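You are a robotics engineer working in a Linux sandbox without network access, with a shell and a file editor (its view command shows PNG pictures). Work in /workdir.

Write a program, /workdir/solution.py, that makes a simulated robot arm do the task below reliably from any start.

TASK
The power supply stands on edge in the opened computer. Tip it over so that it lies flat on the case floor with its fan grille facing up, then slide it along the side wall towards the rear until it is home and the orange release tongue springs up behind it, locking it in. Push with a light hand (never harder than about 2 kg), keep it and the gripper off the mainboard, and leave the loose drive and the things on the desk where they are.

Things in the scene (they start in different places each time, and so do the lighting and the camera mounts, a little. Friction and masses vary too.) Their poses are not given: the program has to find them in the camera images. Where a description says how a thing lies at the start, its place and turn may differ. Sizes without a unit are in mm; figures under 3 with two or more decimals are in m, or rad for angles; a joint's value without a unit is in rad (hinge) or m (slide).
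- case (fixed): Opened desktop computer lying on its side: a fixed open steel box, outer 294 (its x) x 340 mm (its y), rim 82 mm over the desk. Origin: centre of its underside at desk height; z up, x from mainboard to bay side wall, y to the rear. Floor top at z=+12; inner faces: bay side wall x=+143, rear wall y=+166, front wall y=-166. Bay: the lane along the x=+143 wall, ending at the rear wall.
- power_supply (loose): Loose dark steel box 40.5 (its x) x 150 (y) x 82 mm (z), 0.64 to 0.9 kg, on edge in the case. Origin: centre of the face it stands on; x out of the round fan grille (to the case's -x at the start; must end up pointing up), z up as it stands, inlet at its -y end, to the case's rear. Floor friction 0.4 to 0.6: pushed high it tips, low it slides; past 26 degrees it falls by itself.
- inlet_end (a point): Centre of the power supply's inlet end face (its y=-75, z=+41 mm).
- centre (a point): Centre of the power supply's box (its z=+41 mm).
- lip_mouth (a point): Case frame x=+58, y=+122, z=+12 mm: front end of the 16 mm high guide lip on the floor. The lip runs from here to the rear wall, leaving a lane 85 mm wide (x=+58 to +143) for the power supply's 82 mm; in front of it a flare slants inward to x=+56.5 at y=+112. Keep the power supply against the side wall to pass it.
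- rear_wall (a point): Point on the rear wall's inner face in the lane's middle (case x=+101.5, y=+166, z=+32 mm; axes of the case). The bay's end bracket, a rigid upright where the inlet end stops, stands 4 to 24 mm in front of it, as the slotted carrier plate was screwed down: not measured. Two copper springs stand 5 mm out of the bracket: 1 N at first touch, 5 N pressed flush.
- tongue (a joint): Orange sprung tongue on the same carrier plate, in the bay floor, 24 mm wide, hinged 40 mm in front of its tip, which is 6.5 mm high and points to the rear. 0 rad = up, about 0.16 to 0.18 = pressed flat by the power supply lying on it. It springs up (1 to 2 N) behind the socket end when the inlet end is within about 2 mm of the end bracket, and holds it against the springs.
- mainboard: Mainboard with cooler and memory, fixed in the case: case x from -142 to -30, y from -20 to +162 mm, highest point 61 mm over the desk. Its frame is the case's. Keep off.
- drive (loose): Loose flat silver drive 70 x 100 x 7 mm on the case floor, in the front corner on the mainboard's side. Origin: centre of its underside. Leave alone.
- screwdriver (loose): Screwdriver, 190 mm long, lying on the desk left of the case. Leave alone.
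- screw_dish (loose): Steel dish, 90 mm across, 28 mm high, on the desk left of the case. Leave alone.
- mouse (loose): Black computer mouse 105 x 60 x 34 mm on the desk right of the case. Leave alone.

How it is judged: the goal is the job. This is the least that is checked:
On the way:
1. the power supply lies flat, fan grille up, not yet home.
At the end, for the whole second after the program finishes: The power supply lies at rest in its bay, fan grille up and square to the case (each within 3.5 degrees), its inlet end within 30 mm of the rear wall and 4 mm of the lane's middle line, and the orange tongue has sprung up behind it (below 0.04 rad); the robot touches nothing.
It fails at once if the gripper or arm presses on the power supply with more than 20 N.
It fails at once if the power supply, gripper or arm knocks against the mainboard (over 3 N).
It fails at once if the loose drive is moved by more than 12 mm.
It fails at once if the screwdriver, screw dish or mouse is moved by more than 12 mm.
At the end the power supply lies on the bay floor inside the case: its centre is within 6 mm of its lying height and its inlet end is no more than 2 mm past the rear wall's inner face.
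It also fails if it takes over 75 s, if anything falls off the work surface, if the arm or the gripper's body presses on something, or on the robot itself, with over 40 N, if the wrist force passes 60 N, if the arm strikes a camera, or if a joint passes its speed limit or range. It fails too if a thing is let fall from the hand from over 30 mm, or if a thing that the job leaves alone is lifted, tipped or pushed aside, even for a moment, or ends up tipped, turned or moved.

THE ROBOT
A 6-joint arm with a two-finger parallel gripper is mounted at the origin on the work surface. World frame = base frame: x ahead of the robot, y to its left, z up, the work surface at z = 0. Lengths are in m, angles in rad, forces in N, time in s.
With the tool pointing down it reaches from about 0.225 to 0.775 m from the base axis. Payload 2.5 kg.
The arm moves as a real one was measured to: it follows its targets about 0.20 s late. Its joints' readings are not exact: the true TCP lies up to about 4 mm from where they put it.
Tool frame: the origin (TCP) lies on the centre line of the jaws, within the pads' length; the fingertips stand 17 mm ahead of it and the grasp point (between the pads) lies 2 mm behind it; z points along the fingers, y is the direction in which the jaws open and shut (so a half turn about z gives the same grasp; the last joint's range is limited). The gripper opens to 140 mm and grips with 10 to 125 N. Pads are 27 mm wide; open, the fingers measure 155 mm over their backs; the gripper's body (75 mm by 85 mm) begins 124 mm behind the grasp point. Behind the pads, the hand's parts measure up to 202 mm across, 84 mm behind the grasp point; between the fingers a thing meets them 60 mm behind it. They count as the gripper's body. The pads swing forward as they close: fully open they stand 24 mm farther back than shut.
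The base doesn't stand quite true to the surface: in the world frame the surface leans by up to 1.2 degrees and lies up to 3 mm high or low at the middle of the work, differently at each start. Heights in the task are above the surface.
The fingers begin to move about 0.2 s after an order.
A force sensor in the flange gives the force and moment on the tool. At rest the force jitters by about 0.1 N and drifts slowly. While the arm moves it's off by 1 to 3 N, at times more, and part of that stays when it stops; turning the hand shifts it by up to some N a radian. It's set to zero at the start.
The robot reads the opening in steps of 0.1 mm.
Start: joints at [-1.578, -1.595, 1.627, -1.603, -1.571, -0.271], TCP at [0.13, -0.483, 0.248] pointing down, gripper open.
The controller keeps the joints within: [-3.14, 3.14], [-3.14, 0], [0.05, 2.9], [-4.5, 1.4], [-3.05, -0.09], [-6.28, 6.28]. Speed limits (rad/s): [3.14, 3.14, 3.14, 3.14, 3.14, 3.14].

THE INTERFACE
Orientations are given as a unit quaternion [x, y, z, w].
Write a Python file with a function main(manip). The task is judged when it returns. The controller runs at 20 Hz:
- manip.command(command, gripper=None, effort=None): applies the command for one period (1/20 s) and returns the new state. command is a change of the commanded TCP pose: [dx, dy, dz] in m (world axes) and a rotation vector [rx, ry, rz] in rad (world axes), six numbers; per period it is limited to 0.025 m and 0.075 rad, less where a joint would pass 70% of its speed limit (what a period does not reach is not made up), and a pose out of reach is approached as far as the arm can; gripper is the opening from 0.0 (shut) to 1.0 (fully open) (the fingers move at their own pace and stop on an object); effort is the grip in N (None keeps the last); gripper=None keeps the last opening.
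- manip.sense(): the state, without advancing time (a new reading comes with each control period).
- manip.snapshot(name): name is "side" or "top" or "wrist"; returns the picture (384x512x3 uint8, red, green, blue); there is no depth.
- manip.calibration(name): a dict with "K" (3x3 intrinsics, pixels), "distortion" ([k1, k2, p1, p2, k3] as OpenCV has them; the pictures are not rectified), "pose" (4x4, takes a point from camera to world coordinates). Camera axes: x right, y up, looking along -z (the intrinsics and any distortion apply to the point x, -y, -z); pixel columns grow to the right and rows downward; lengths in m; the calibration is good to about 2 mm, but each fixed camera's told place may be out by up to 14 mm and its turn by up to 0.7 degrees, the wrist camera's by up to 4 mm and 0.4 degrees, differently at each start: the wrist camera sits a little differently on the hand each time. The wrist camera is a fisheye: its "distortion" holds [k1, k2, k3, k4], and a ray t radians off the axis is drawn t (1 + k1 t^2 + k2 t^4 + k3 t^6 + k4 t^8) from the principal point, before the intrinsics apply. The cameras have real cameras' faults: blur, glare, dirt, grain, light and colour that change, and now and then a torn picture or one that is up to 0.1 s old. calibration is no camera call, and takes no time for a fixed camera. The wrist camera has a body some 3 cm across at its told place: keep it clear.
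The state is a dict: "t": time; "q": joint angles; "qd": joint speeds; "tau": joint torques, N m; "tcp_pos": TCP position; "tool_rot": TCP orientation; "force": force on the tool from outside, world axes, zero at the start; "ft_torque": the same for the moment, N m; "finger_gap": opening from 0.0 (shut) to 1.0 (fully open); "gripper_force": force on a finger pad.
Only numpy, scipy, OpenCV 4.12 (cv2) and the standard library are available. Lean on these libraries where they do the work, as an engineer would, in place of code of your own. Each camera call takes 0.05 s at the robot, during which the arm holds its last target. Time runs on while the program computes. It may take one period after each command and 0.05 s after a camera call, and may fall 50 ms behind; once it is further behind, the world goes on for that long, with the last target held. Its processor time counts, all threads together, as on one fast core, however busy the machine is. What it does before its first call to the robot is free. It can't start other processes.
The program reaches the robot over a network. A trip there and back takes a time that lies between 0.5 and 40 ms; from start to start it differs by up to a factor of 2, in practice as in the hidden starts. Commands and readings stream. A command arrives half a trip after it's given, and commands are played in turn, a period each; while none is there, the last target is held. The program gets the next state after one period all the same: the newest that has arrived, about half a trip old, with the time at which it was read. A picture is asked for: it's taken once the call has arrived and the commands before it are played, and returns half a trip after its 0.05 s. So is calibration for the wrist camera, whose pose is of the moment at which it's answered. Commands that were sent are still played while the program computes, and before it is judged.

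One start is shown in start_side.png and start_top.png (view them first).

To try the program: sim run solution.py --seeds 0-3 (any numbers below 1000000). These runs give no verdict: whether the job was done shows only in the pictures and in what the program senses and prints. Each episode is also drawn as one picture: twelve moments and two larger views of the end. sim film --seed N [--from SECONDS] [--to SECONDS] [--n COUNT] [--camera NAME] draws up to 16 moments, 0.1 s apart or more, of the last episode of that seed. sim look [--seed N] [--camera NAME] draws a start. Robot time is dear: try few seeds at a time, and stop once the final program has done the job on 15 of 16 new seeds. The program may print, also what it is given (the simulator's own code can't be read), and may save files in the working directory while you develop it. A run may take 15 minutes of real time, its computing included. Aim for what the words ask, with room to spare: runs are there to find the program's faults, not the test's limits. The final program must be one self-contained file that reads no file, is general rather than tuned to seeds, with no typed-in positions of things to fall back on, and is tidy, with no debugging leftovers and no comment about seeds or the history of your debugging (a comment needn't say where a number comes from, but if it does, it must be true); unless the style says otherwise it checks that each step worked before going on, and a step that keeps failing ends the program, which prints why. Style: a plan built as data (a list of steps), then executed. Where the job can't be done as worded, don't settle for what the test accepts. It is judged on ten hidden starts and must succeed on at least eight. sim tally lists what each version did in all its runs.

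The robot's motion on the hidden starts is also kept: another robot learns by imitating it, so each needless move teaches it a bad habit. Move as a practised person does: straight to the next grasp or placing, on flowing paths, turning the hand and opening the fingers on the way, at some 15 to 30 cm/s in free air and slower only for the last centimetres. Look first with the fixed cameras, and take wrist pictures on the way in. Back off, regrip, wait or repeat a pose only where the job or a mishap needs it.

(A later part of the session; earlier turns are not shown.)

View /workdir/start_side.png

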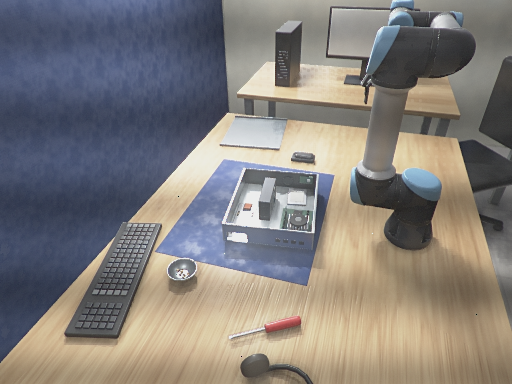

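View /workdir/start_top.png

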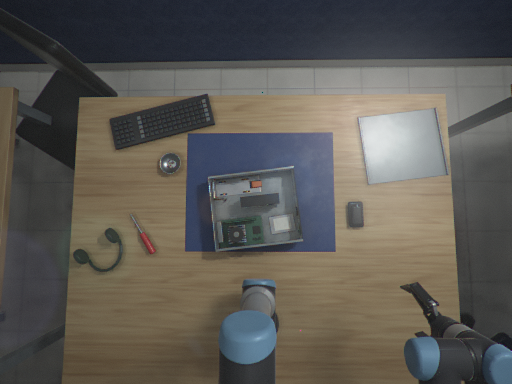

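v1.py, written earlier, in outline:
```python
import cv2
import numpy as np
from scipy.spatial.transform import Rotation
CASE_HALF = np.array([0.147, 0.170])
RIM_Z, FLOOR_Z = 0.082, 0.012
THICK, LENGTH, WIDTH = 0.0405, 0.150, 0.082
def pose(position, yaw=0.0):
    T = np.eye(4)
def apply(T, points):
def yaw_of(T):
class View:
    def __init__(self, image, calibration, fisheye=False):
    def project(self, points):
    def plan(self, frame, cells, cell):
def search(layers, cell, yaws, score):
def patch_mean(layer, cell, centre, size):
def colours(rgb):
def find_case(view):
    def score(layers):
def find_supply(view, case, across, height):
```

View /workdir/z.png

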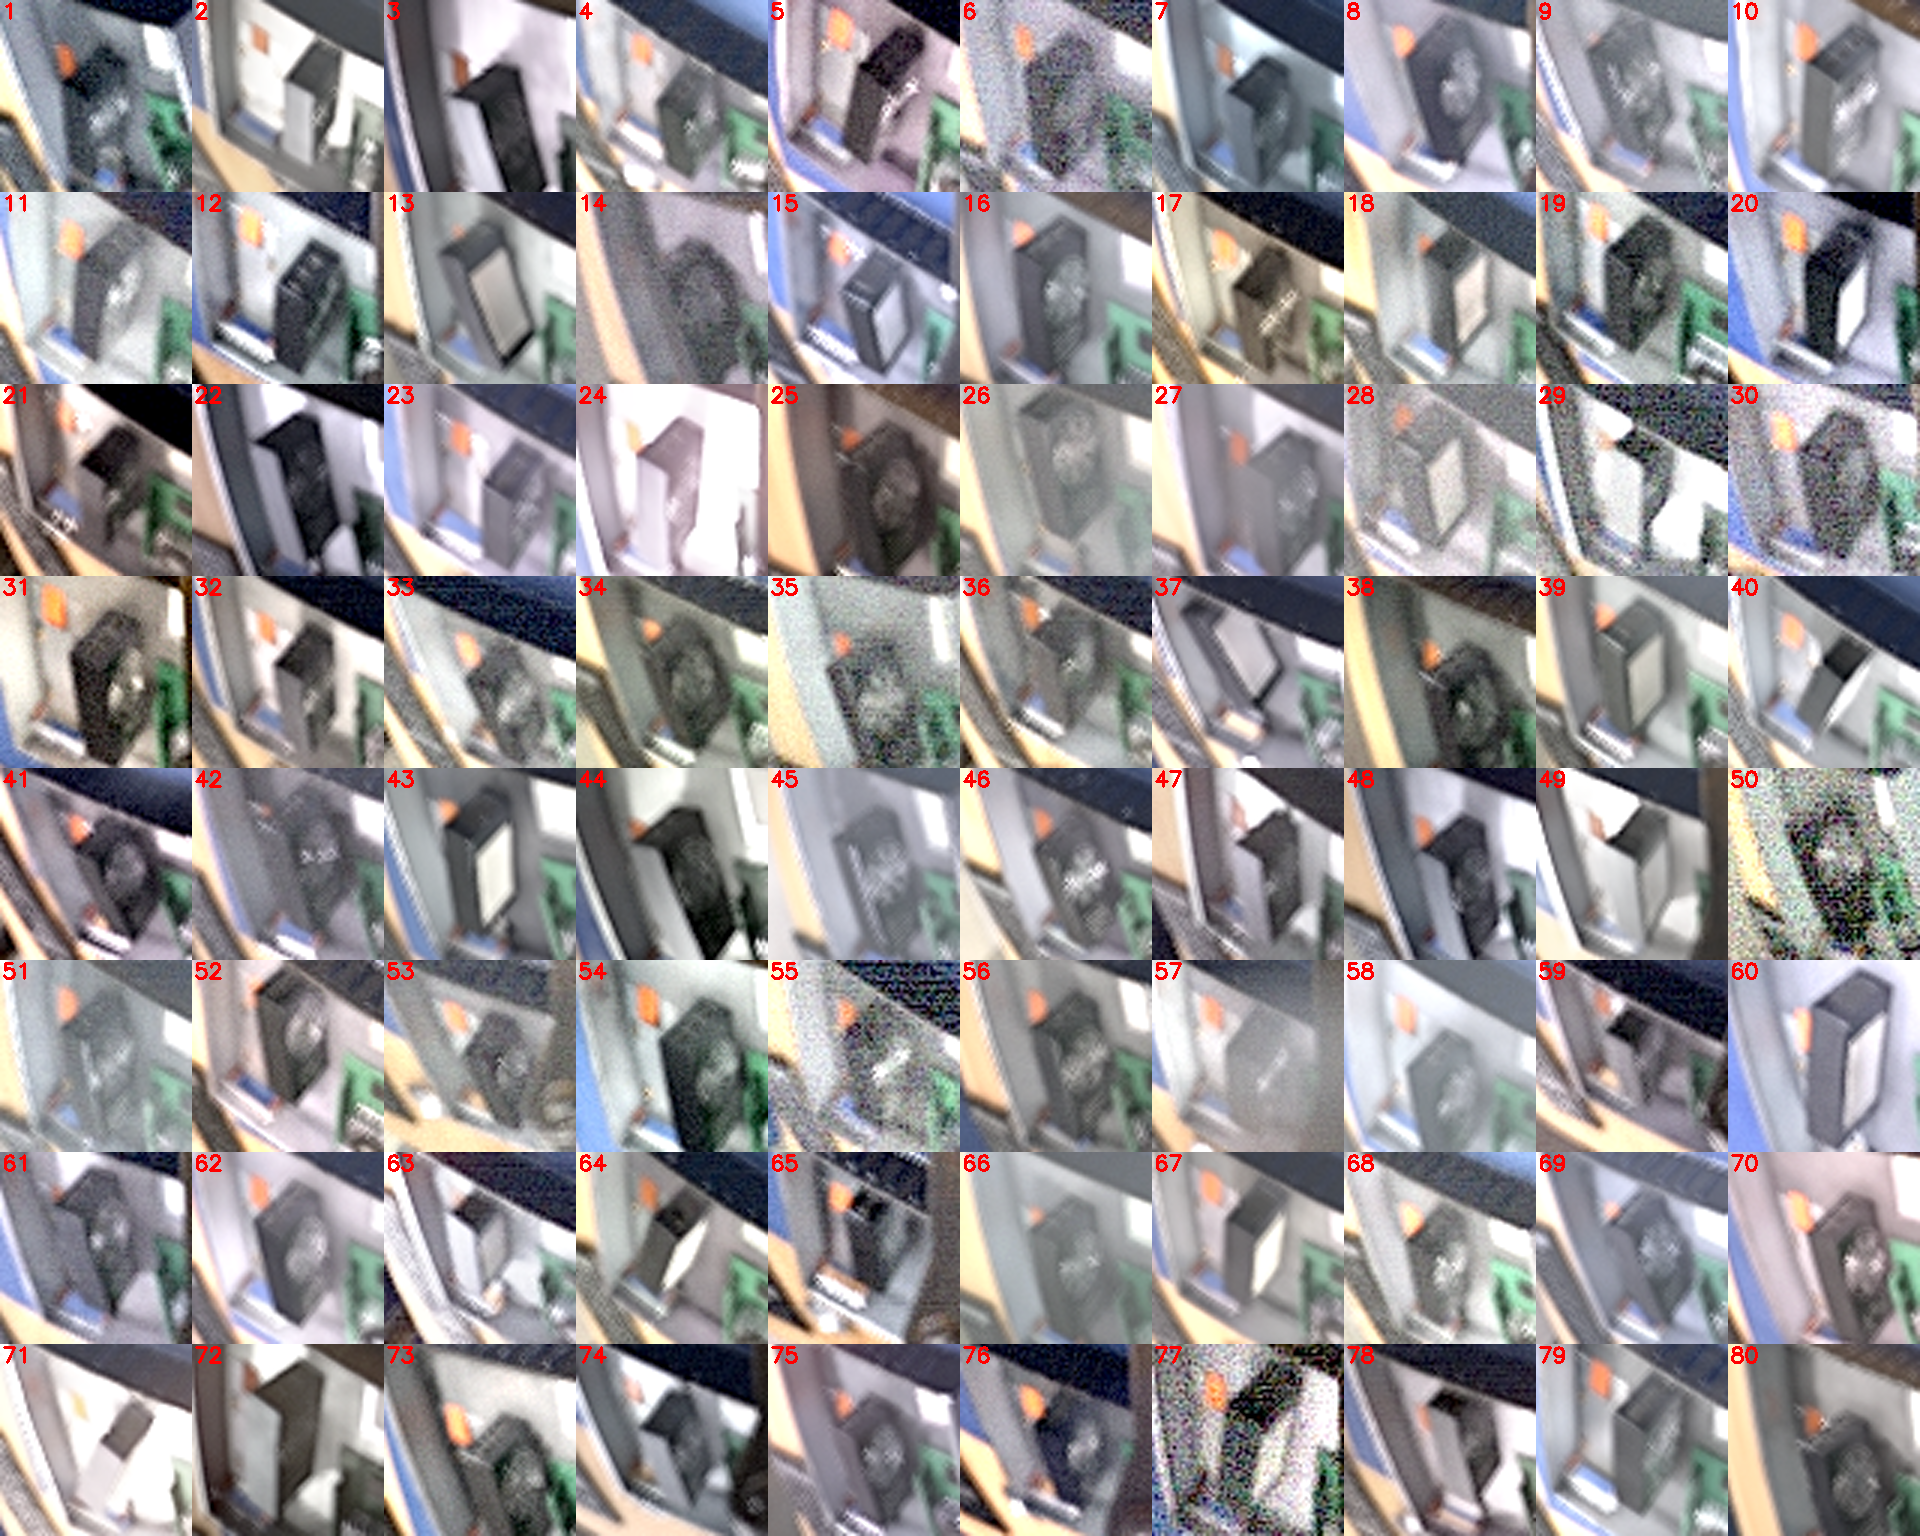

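```bash
cd /workdir; python3 -c "
from v1 import *
import pickle,glob
R=[]
for f in sorted(glob.glob('d/r_*.pkl')):
    rec,log,case=pickle.load(open(f,'rb'))
    v=View(rec[6][1],rec[6][2],True)
    z=v.plan(case@pose([0,0,RIM_Z]),680,0.000625)[::-1,:,::-1]
    z=(np.clip(z/np.percentile(z,99),0,1)**.8*255).astype(np.uint8).copy()
    for sx in (-1,1):
      for sy in (-1,1): cv2.circle(z,(int(340+sx*147*1.6),int(340+sy*170*1.6)),2,(0,0,255),-1)
    R.append(z)
cv2.imwrite('z.png',np.vstack([np.hstack(R[:3]),np.hstack(R[3:])]))
rec,log,case=pickle.load(open('d/r_600_-96.pkl','rb'))
g=lambda i:cv2.resize((255*(rec[i][1][180:384,130:450,::-1]/255.)**.6).astype(np.uint8),None,fx=3,fy=3,interpolation=cv2.INTER_CUBIC)
cv2.imwrite('z2.png',np.vstack([np.hstack([g(2),g(3)]),np.hstack([g(7),g(5)])]))
"
```

View /workdir/z.png

View /workdir/z2.png

View /workdir/pics/film_7_64.png

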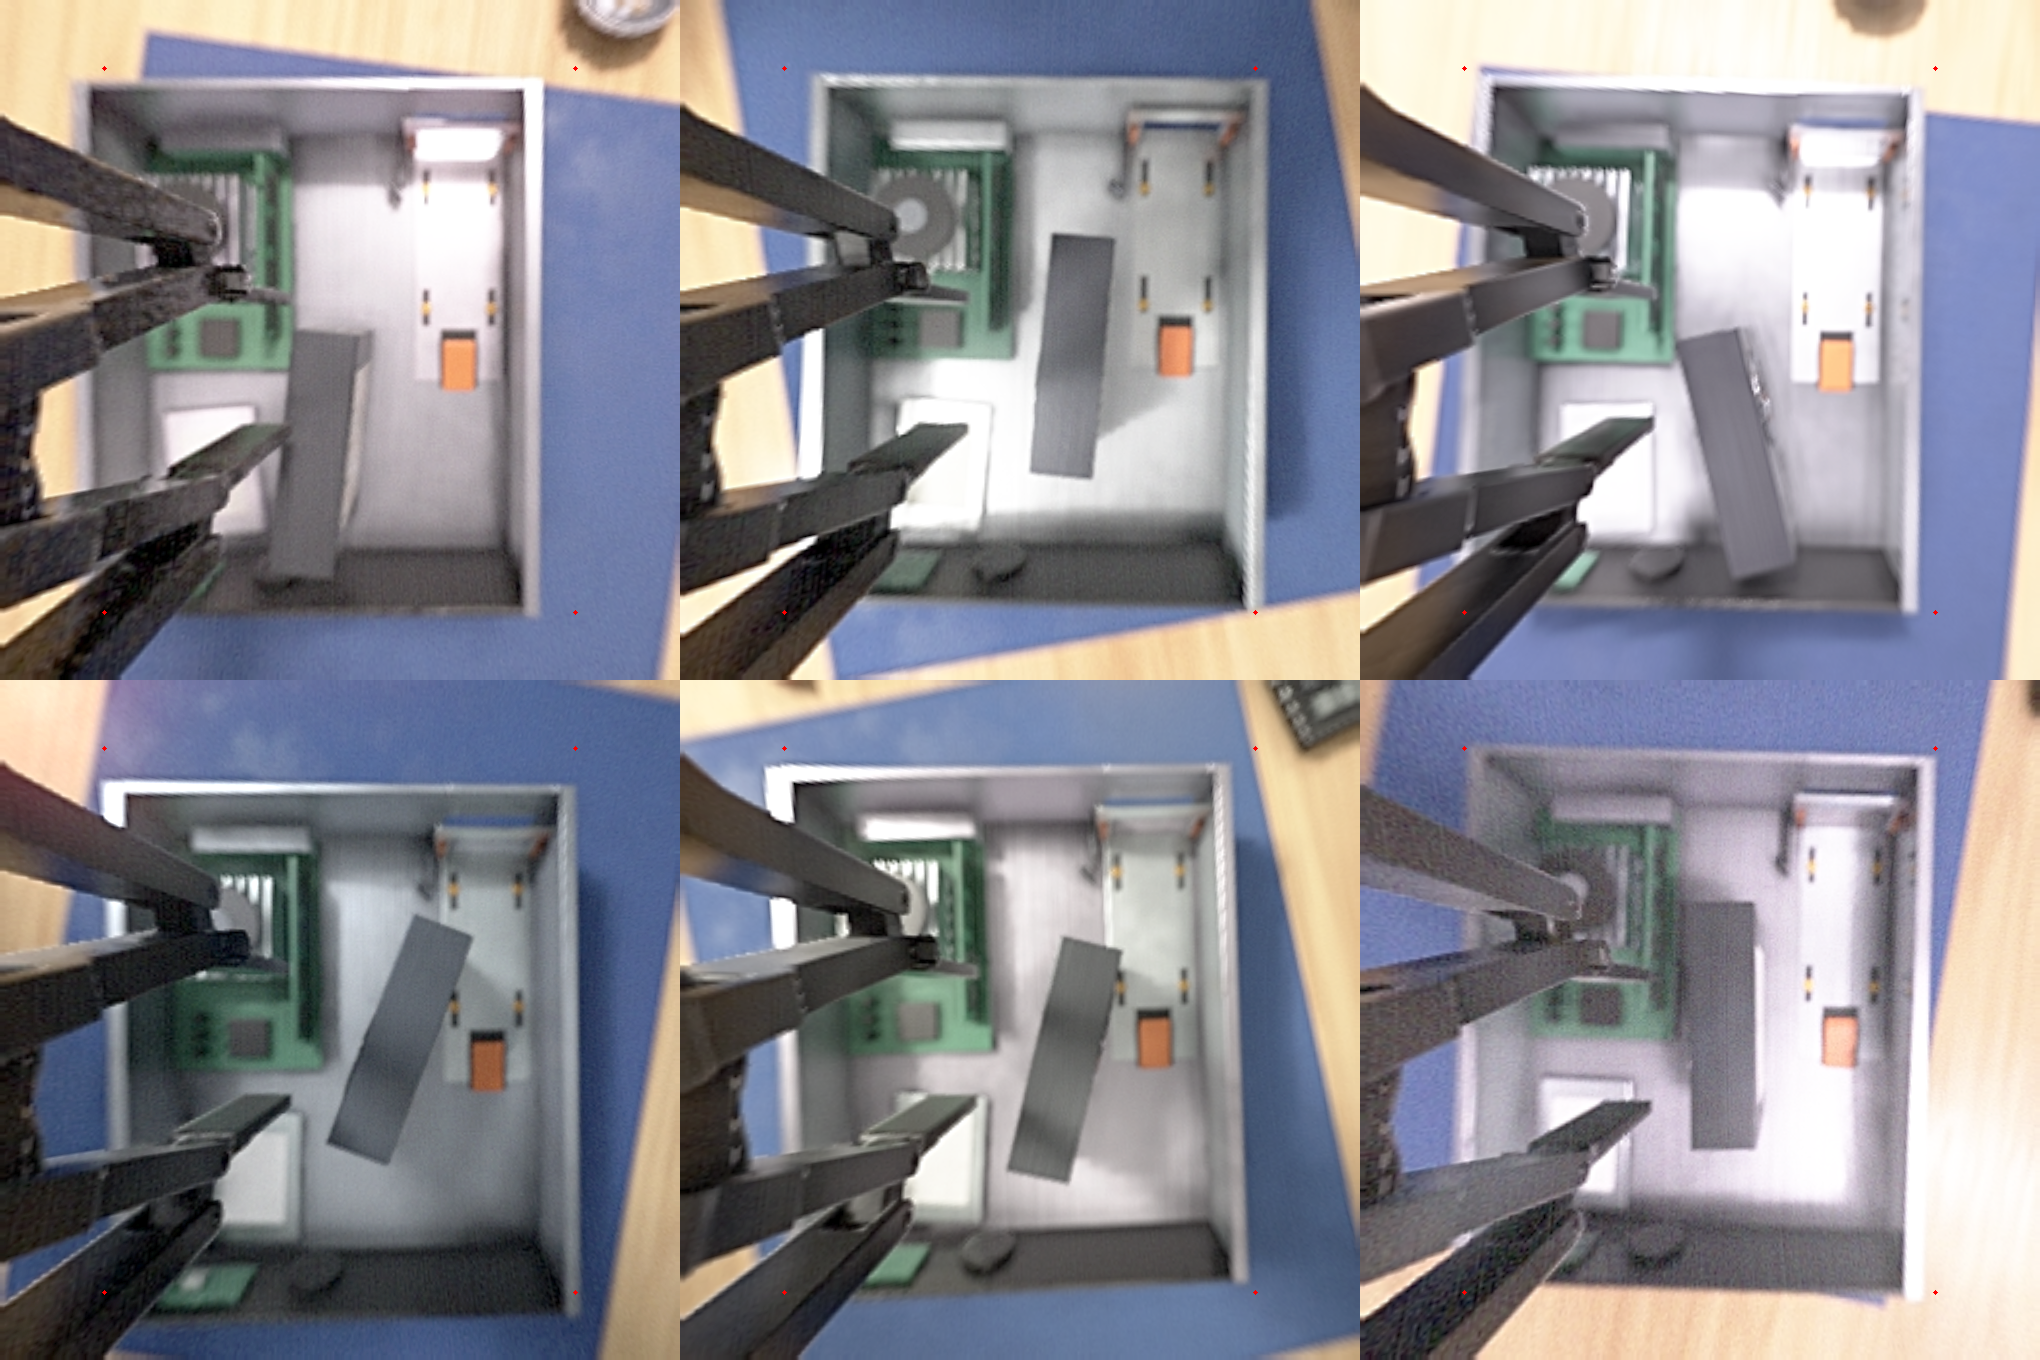

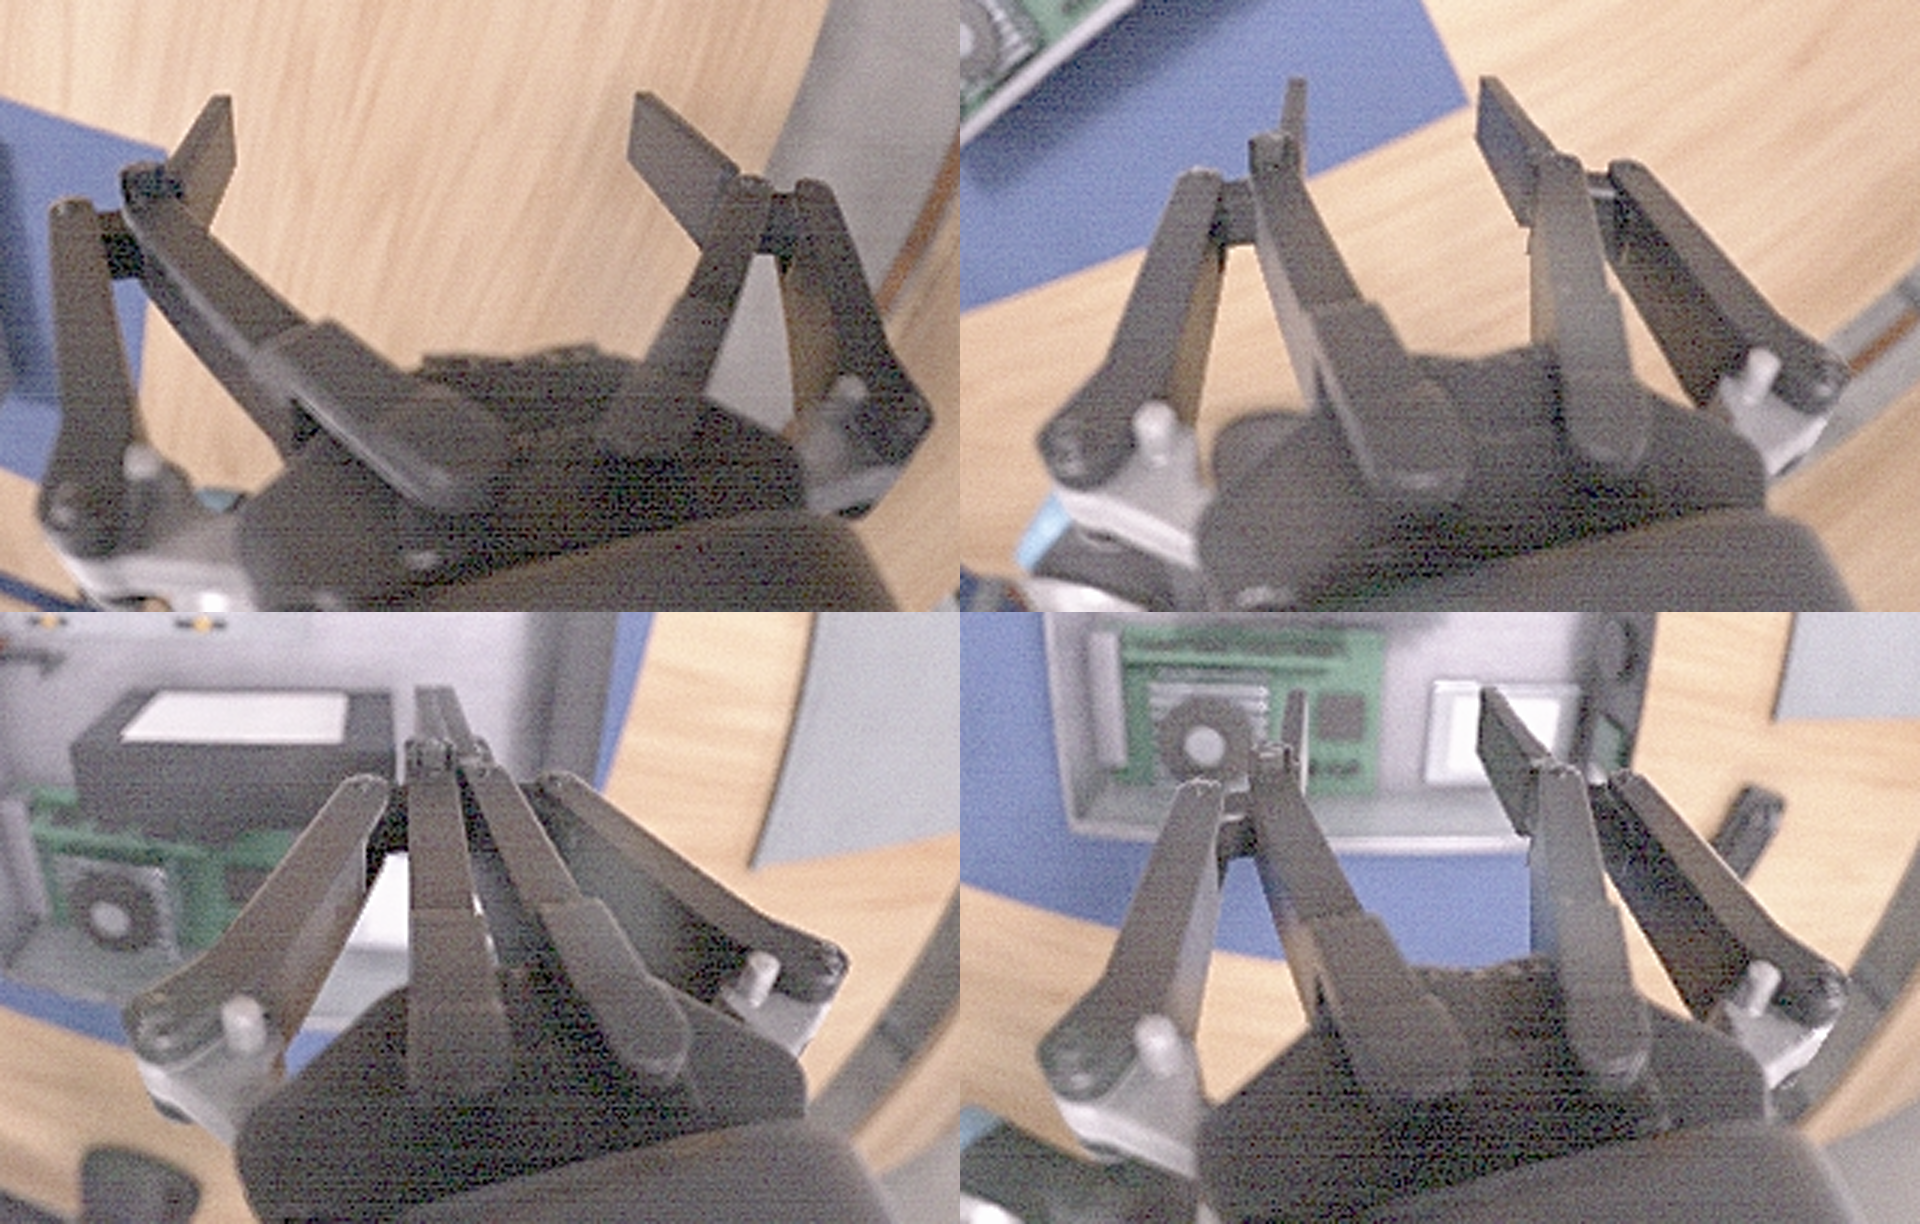

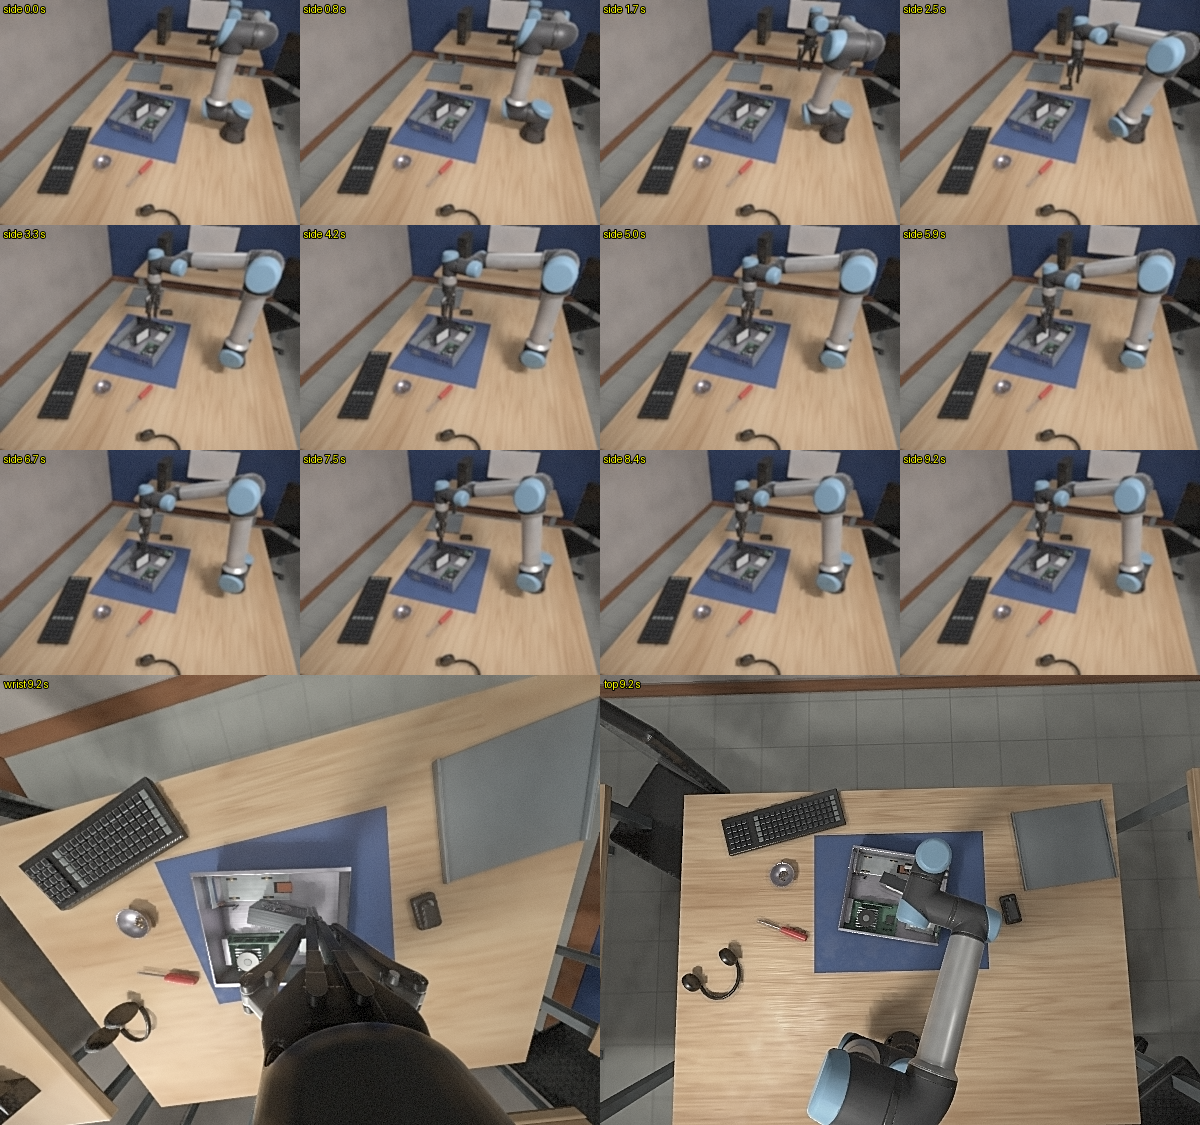

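```bash
cd /workdir; cat v1.py > v2.py; cat >> v2.py <<'E'

import itertools
from scipy.optimize import least_squares
def nudge(step):
    T = np.eye(4)
    T[:3, :3] = cv2.Rodrigues(np.array([step[4], step[5], step[2]]))[0]
    T[:3, 3] = step[0], step[1], step[3]
    return T

def along_y(x,y0,y1,z): return [(x,y0,z),(x,y1,z)]
def along_x(y,x0,x1,z): return [(x0,y,z),(x1,y,z)]
CASE_EDGES = np.array([along_y(144,-160,160,82),along_y(134,-160,150,82),along_y(-144,-160,160,82),along_y(-134,-160,150,82),
  along_x(167,-140,140,82),along_x(160,-130,130,82),along_x(-167,-130,130,82),
  along_y(-30,-15,155,19),along_x(-20,-135,-35,19),along_y(89.5,-32,-4,15),along_y(113.5,-32,-4,15)])/1000

def box_edges(size, eye):
    """Edges of a box (origin under its centre) seen from eye."""
    half = np.array(size) / 2
    centre = np.array([0, 0, half[2]])
    edges = []
    for k, s, t in itertools.product(range(3), (-1, 1), (-1, 1)):
        i, j = (k + 1) % 3, (k + 2) % 3
        if s * (eye - centre)[i] > half[i] or t * (eye - centre)[j] > half[j]:
            edges.append([centre + half * np.roll([end, s, t], k) for end in (-1, 1)])
    return np.array(edges)

def hand_mask(view, tool, gap):
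    mask = np.zeros(view.image.shape[:2], np.uint8)
    g = gap / 2
    parts = [[(0.016, s * y, z) for y in (g - 0.003, g + 0.011) for z in (0.02, -0.06)] for s in (-1, 1)]
    parts += [[(0.022, s * y, z) for y, z in ((g - 0.003, -0.05), (g + 0.035, -0.055), (0.07, -0.14), (0.005, -0.14))] for s in (-1, 1)]
    parts += [[(0.04, y, z) for y in (-0.05, 0.05) for z in (-0.12, -0.19)]]
    for part in parts:
        corners = np.vstack([part, np.multiply(part, [-1, 1, 1])])
        cv2.fillConvexPoly(mask, cv2.convexHull(view.project(apply(tool, corners)).astype(np.int32)), 1)
    return mask

def edge_profiles(view, frame, edges, span, spacing=0.012):
    points, tangents, ids = [], [], []
    for k,(a, b) in enumerate(edges):
        length = np.linalg.norm(b - a)
        n = max(2, round(length / spacing))
        points += [a + (b - a) * (i + 0.5) / n for i in range(n)]
        tangents += [(b - a) / n] * n
        ids += [k]*n
    points = np.array(points)
    eps = 1e-4
    pixels = view.project(np.array([apply(frame, points), apply(frame, points + tangents)] + [apply(frame @ nudge(d), points) for d in eps * np.eye(6)]))
    at, along = pixels[0], pixels[1] - pixels[0]
    length = np.linalg.norm(along, axis=1, keepdims=True)
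    normal = along[:, ::-1] * [1, -1] / length
    jacobian = ((pixels[2:] - at) * normal).sum(2).T / eps
    offsets = np.arange(-span, span + 0.1, 0.5)
    grid = at[:, None, None] + np.linspace(-0.4, 0.4, 5)[:, None, None] * along[:, None, None] + offsets[:, None] * normal[:, None, None]
    grid = grid.astype(np.float32)
    strips = cv2.remap(view.tones, grid.reshape(-1, len(offsets), 2), None, cv2.INTER_LINEAR, borderMode=cv2.BORDER_REPLICATE)
    slope = np.linalg.norm(np.gradient(strips.reshape(len(at), 5, -1, 3).mean(1), axis=1), axis=2)
    strength = slope / (slope + 0.06) * np.minimum(length / np.median(length), 1)
    strength *= cv2.remap(view.hidden, np.ascontiguousarray(grid[:, 2]), None, cv2.INTER_NEAREST, borderValue=1) == 0
    view.ids=np.array(ids)
    return strength, jacobian

def lock_on(view, frame, edges, reach, turn):
    span = 40
    strength, jacobian = edge_profiles(view, frame, edges, span)
    strength = cv2.blur(strength, (3, 1))
    pitch = 1.3 / np.abs(jacobian[:, :3]).max(0)
    axes = [np.linspace(-r, r, 2 * int(np.ceil(r / p)) + 1) for r, p in zip((reach, reach, turn), pitch)]
    steps = np.stack(np.meshgrid(*axes), -1).reshape(-1, 3).astype(np.float32)
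    index = np.clip(2 * (jacobian[:, :3].astype(np.float32) @ steps.T + span) + 0.5, 0, 4 * span).astype(np.intp)
    total = np.take_along_axis(strength, index, 1).sum(0)
    return frame @ nudge([*steps[total.argmax()].astype(float), 0, 0, 0])

def refine(views, frame, edges, free):
    total=np.zeros(free)
    slack=np.array([1,1,1,0.004,0.004,0.004])[:free]
    for span in (2.5, 2):
        P=[edge_profiles(v, frame, edges, span) for v in views]
        strength, jacobian = np.vstack([p[0] for p in P]),np.vstack([p[1] for p in P])
        peak = strength.max(1)
        weights = np.maximum(strength - 0.8 * peak[:, None], 0) + 1e-9
        offset = weights @ np.arange(-span, span + 0.1, 0.5) / weights.sum(1)
        A = np.vstack([jacobian[:, :free] * peak[:, None], np.diag(0.3/slack)]); b=np.r_[offset*peak,-total*0.3/slack]
        step = least_squares(lambda s: A @ s - b, np.zeros(free), lambda s: A.copy(), loss="soft_l1", f_scale=0.3, x_scale=1e-3,max_nfev=8).x
        total+=step
        frame = frame @ nudge(np.pad(step, (0, 6 - free)))
    refine.dbg=(offset-jacobian[:,:free]@step,jacobian,peak,np.concatenate([v.ids for v in views]))
    return frame, strength[peak>0, 3:6].max(1).mean()

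def tcp(s):
    T=np.eye(4);T[:3,:3]=Rotation.from_quat(s['tool_rot']).as_matrix();T[:3,3]=s['tcp_pos'];return T
def mk(r):
    v=View(r[1],r[2],r[0]=='wrist')
    f=cv2.GaussianBlur(v.image.astype(np.float32),(0,0),0.7)
    v.tones=np.log(f+0.25*f.mean())
    v.hidden=hand_mask(v,tcp(r[5]),r[5]['finger_gap']*.14) if v.fisheye else np.zeros((384,512),np.uint8)
    return v
def draw(v,items,c,h=140,S=560):
    o=v.project(c).astype(int)-h;k=S/2/h
    z=cv2.warpAffine(v.image[...,::-1].copy(),np.float32([[k,0,-o[0]*k],[0,k,-o[1]*k]]),(S,S),flags=cv2.INTER_CUBIC)
    z=(np.clip(z/np.percentile(z,98),0,1)**.8*255).astype(np.uint8)
    for T,E in items:
        for a,b in E:
            for p in v.project(apply(T,np.linspace(a,b,max(3,int(np.linalg.norm(a-b)/.02))))):
                q=np.clip(p.astype(int),0,[511,383])
                cv2.circle(z,tuple(((p-o)*k).round().astype(int)),1,(255,255,0) if v.hidden[q[1],q[0]] else (0,0,255),-1)
    return z
E
cat > t3.py <<'E'
from v2 import *
import pickle,glob,time
np.set_printoptions(precision=1,suppress=True,linewidth=200)
R=[]
def d(T): return np.r_[T[:3,3]*1e3,Rotation.from_matrix(T[:3,:3]).as_euler('xyz',True)]
for f in sorted(glob.glob('d/r_*.pkl')):
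    rec,log,case=pickle.load(open(f,'rb'));print(f,d(case))
    V=[mk(rec[i]) for i in (5,6,7)]
    for v in V:
        t=time.process_time();c=lock_on(v,case,CASE_EDGES,.035,.07);t1=time.process_time();c,q=refine([v],c,CASE_EDGES,6);print('  ',d(c),round(q,2),round(t1-t,3),round(time.process_time()-t1,3))
    c,q=refine(V,c,CASE_EDGES,6);c,q=refine(V,c,CASE_EDGES,6);print(' J',d(c))
    r,J,p,ids=refine.dbg
    print('   res',np.array([np.median((r/J[:,0 if e[0,0]==e[1,0] else 1])[(ids==k)&(p>0)])*1e3 for k,e in enumerate(CASE_EDGES)]))
    v=V[1];b,s=find_supply(v,c,THICK,WIDTH);s=c@s
    for v in V[::-1]:
        E=box_edges((THICK,LENGTH,WIDTH),apply(np.linalg.inv(s),v.pose[:3,3]))
        s2,q=refine([v],lock_on(v,s,E,.012,.08),E,3);print('   S',d(np.linalg.inv(c)@s2),round(q,2))
    R.append(draw(v,[(c,CASE_EDGES),(s2,E)],c[:3,3],130,680))
cv2.imwrite('z.png',np.vstack([np.hstack(R[:3]),np.hstack(R[3:])]))
E
OMP_NUM_THREADS=1 python3 t3.py
```

View /workdir/z.png

```text
d/r_486_81.pkl [486.   81.3   0.    0.    0.    8. ]
   [467.9  75.7   0.9   1.    0.2   8. ] 0.64 0.089 0.012
   [468.2  76.4  -1.1   0.7   0.3   7.9] 0.64 0.106 0.011
   [469.8  72.5   2.4  -0.1  -0.    7.9] 0.55 0.113 0.011
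 J [468.1  76.4  -1.    0.2   0.4   7.9]
   res [-0.   0.2  4.6 -3.5 -0.3  0.1 -0.6  0.4 -1.7 -2.5 -0.9]
   S [121.   73.7  12.    0.    0.   -1.7] 0.31
   S [96.4 78.6 12.  -0.   0.  -0.2] 0.29
   S [97.1 86.7 12.   0.   0.  -1.6] 0.28
d/r_498_-53.pkl [498.3 -53.    0.    0.    0.  -10. ]
   [509.  -55.2  -2.    0.2  -0.5 -10.6] 0.65 0.038 0.009
   [509.  -54.9  -3.4   0.1  -0.3 -10.6] 0.62 0.07 0.011
   [509.5 -57.1  -2.4  -0.1   0.1 -10.7] 0.54 0.127 0.011
 J [509.2 -55.2  -3.2   0.    0.1 -10.6]
   res [ 0.4 -0.5 -1.1  2.1 -0.2  0.9 -0.2 -0.8  0.1 -2.2 -0.8]
   S [ 23.1 -13.3  12.    0.    0.   -4.5] 0.5
   S [ 22.  -10.3  12.    0.    0.   -5. ] 0.64
   S [22.  -9.9 12.   0.   0.  -5. ] 0.66
d/r_512_99.pkl [512.2  99.3   0.    0.    0.    6. ]
   [507.7  96.3  -1.6  -0.9   0.3   4.9] 0.57 0.04 0.011
   [508.   96.   -3.5  -0.5  -0.    5.1] 0.51 0.062 0.011
   [520.8  80.9   9.2  -3.7   1.    4.4] 0.46 0.099 0.011
 J [515.3  86.4   3.1  -1.4   3.6   5.1]
   res [ 0.4 -0.1  6.7  6.1 -0.6  1.8 -3.4 -2.5  3.   1.6  1.6]
   S [ 23.  -62.   12.    0.    0.   14.6] 0.35
   S [ 18.1 -57.5  12.    0.    0.   13.6] 0.36
   S [ 18.6 -57.5  12.    0.    0.   12.9] 0.38
d/r_527_2.pkl [527.5   2.3   0.    0.    0.   10. ]
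   [534.4 -15.8   1.8   0.1   1.7  10.7] 0.67 0.039 0.012
   [534.6 -15.8   1.2   0.1   1.5  10.6] 0.68 0.071 0.012
   [537.  -18.4   1.9   0.    0.9  10.6] 0.67 0.094 0.011
 J [534.6 -15.9   0.9  -0.3   2.1  10.6]
   res [ 0.2 -0.1 -1.1 -0.2  0.   0.3 -0.1 -0.5 -3.3 -2.1 -0.3]
   S [ 31.9   3.1  12.    0.    0.  -19.6] 0.53
   S [ 31.    6.3  12.    0.    0.  -21.7] 0.67
   S [ 31.    6.3  12.    0.    0.  -21.8] 0.67
d/r_553_21.pkl [553.2  21.9   0.    0.    0.  -12. ]
   [544.5  18.   -2.3   0.5   2.7  -9.7] 0.64 0.048 0.013
   [545.8  18.6  -1.9   1.9   0.4  -9.2] 0.59 0.076 0.008
   [546.9   8.1   3.6  -0.1   0.3 -10.1] 0.6 0.096 0.011
 J [545.1  17.6  -3.7   0.1   2.4  -9.8]
   res [ 0.6 -0.5 -4.7  4.4 -0.3  0.8  0.7 -1.2 -2.5 -1.6  0.6]
   S [ 31.1 -24.   12.    0.    0.  -13.7] 0.44
   S [ 31.7 -21.   12.    0.    0.  -16.2] 0.66
   S [ 31.6 -20.5  12.    0.    0.  -16. ] 0.69
d/r_600_-96.pkl [600.8 -96.5   0.    0.    0.   10. ]
   [598.4 -96.1   3.1   0.1  -0.1   8.3] 0.61 0.047 0.012
   [598.4 -96.3   2.3   0.3  -0.2   8.3] 0.59 0.073 0.01
   [600.1 -98.2   3.3  -0.    0.1   8.4] 0.53 0.075 0.009
 J [598.4 -96.1   2.4   0.    0.7   8.5]
   res [ 0.3 -0.2  1.4 -5.1 -0.4  0.8 -0.4  0.2 -1.6 -1.7 -0.2]
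   S [113.8  81.6  12.    0.    0.   -0.1] 0.45
   S [119.5  78.4  12.    0.    0.    0.1] 0.32
   S [120.1  80.6  12.    0.    0.    0.2] 0.37
```

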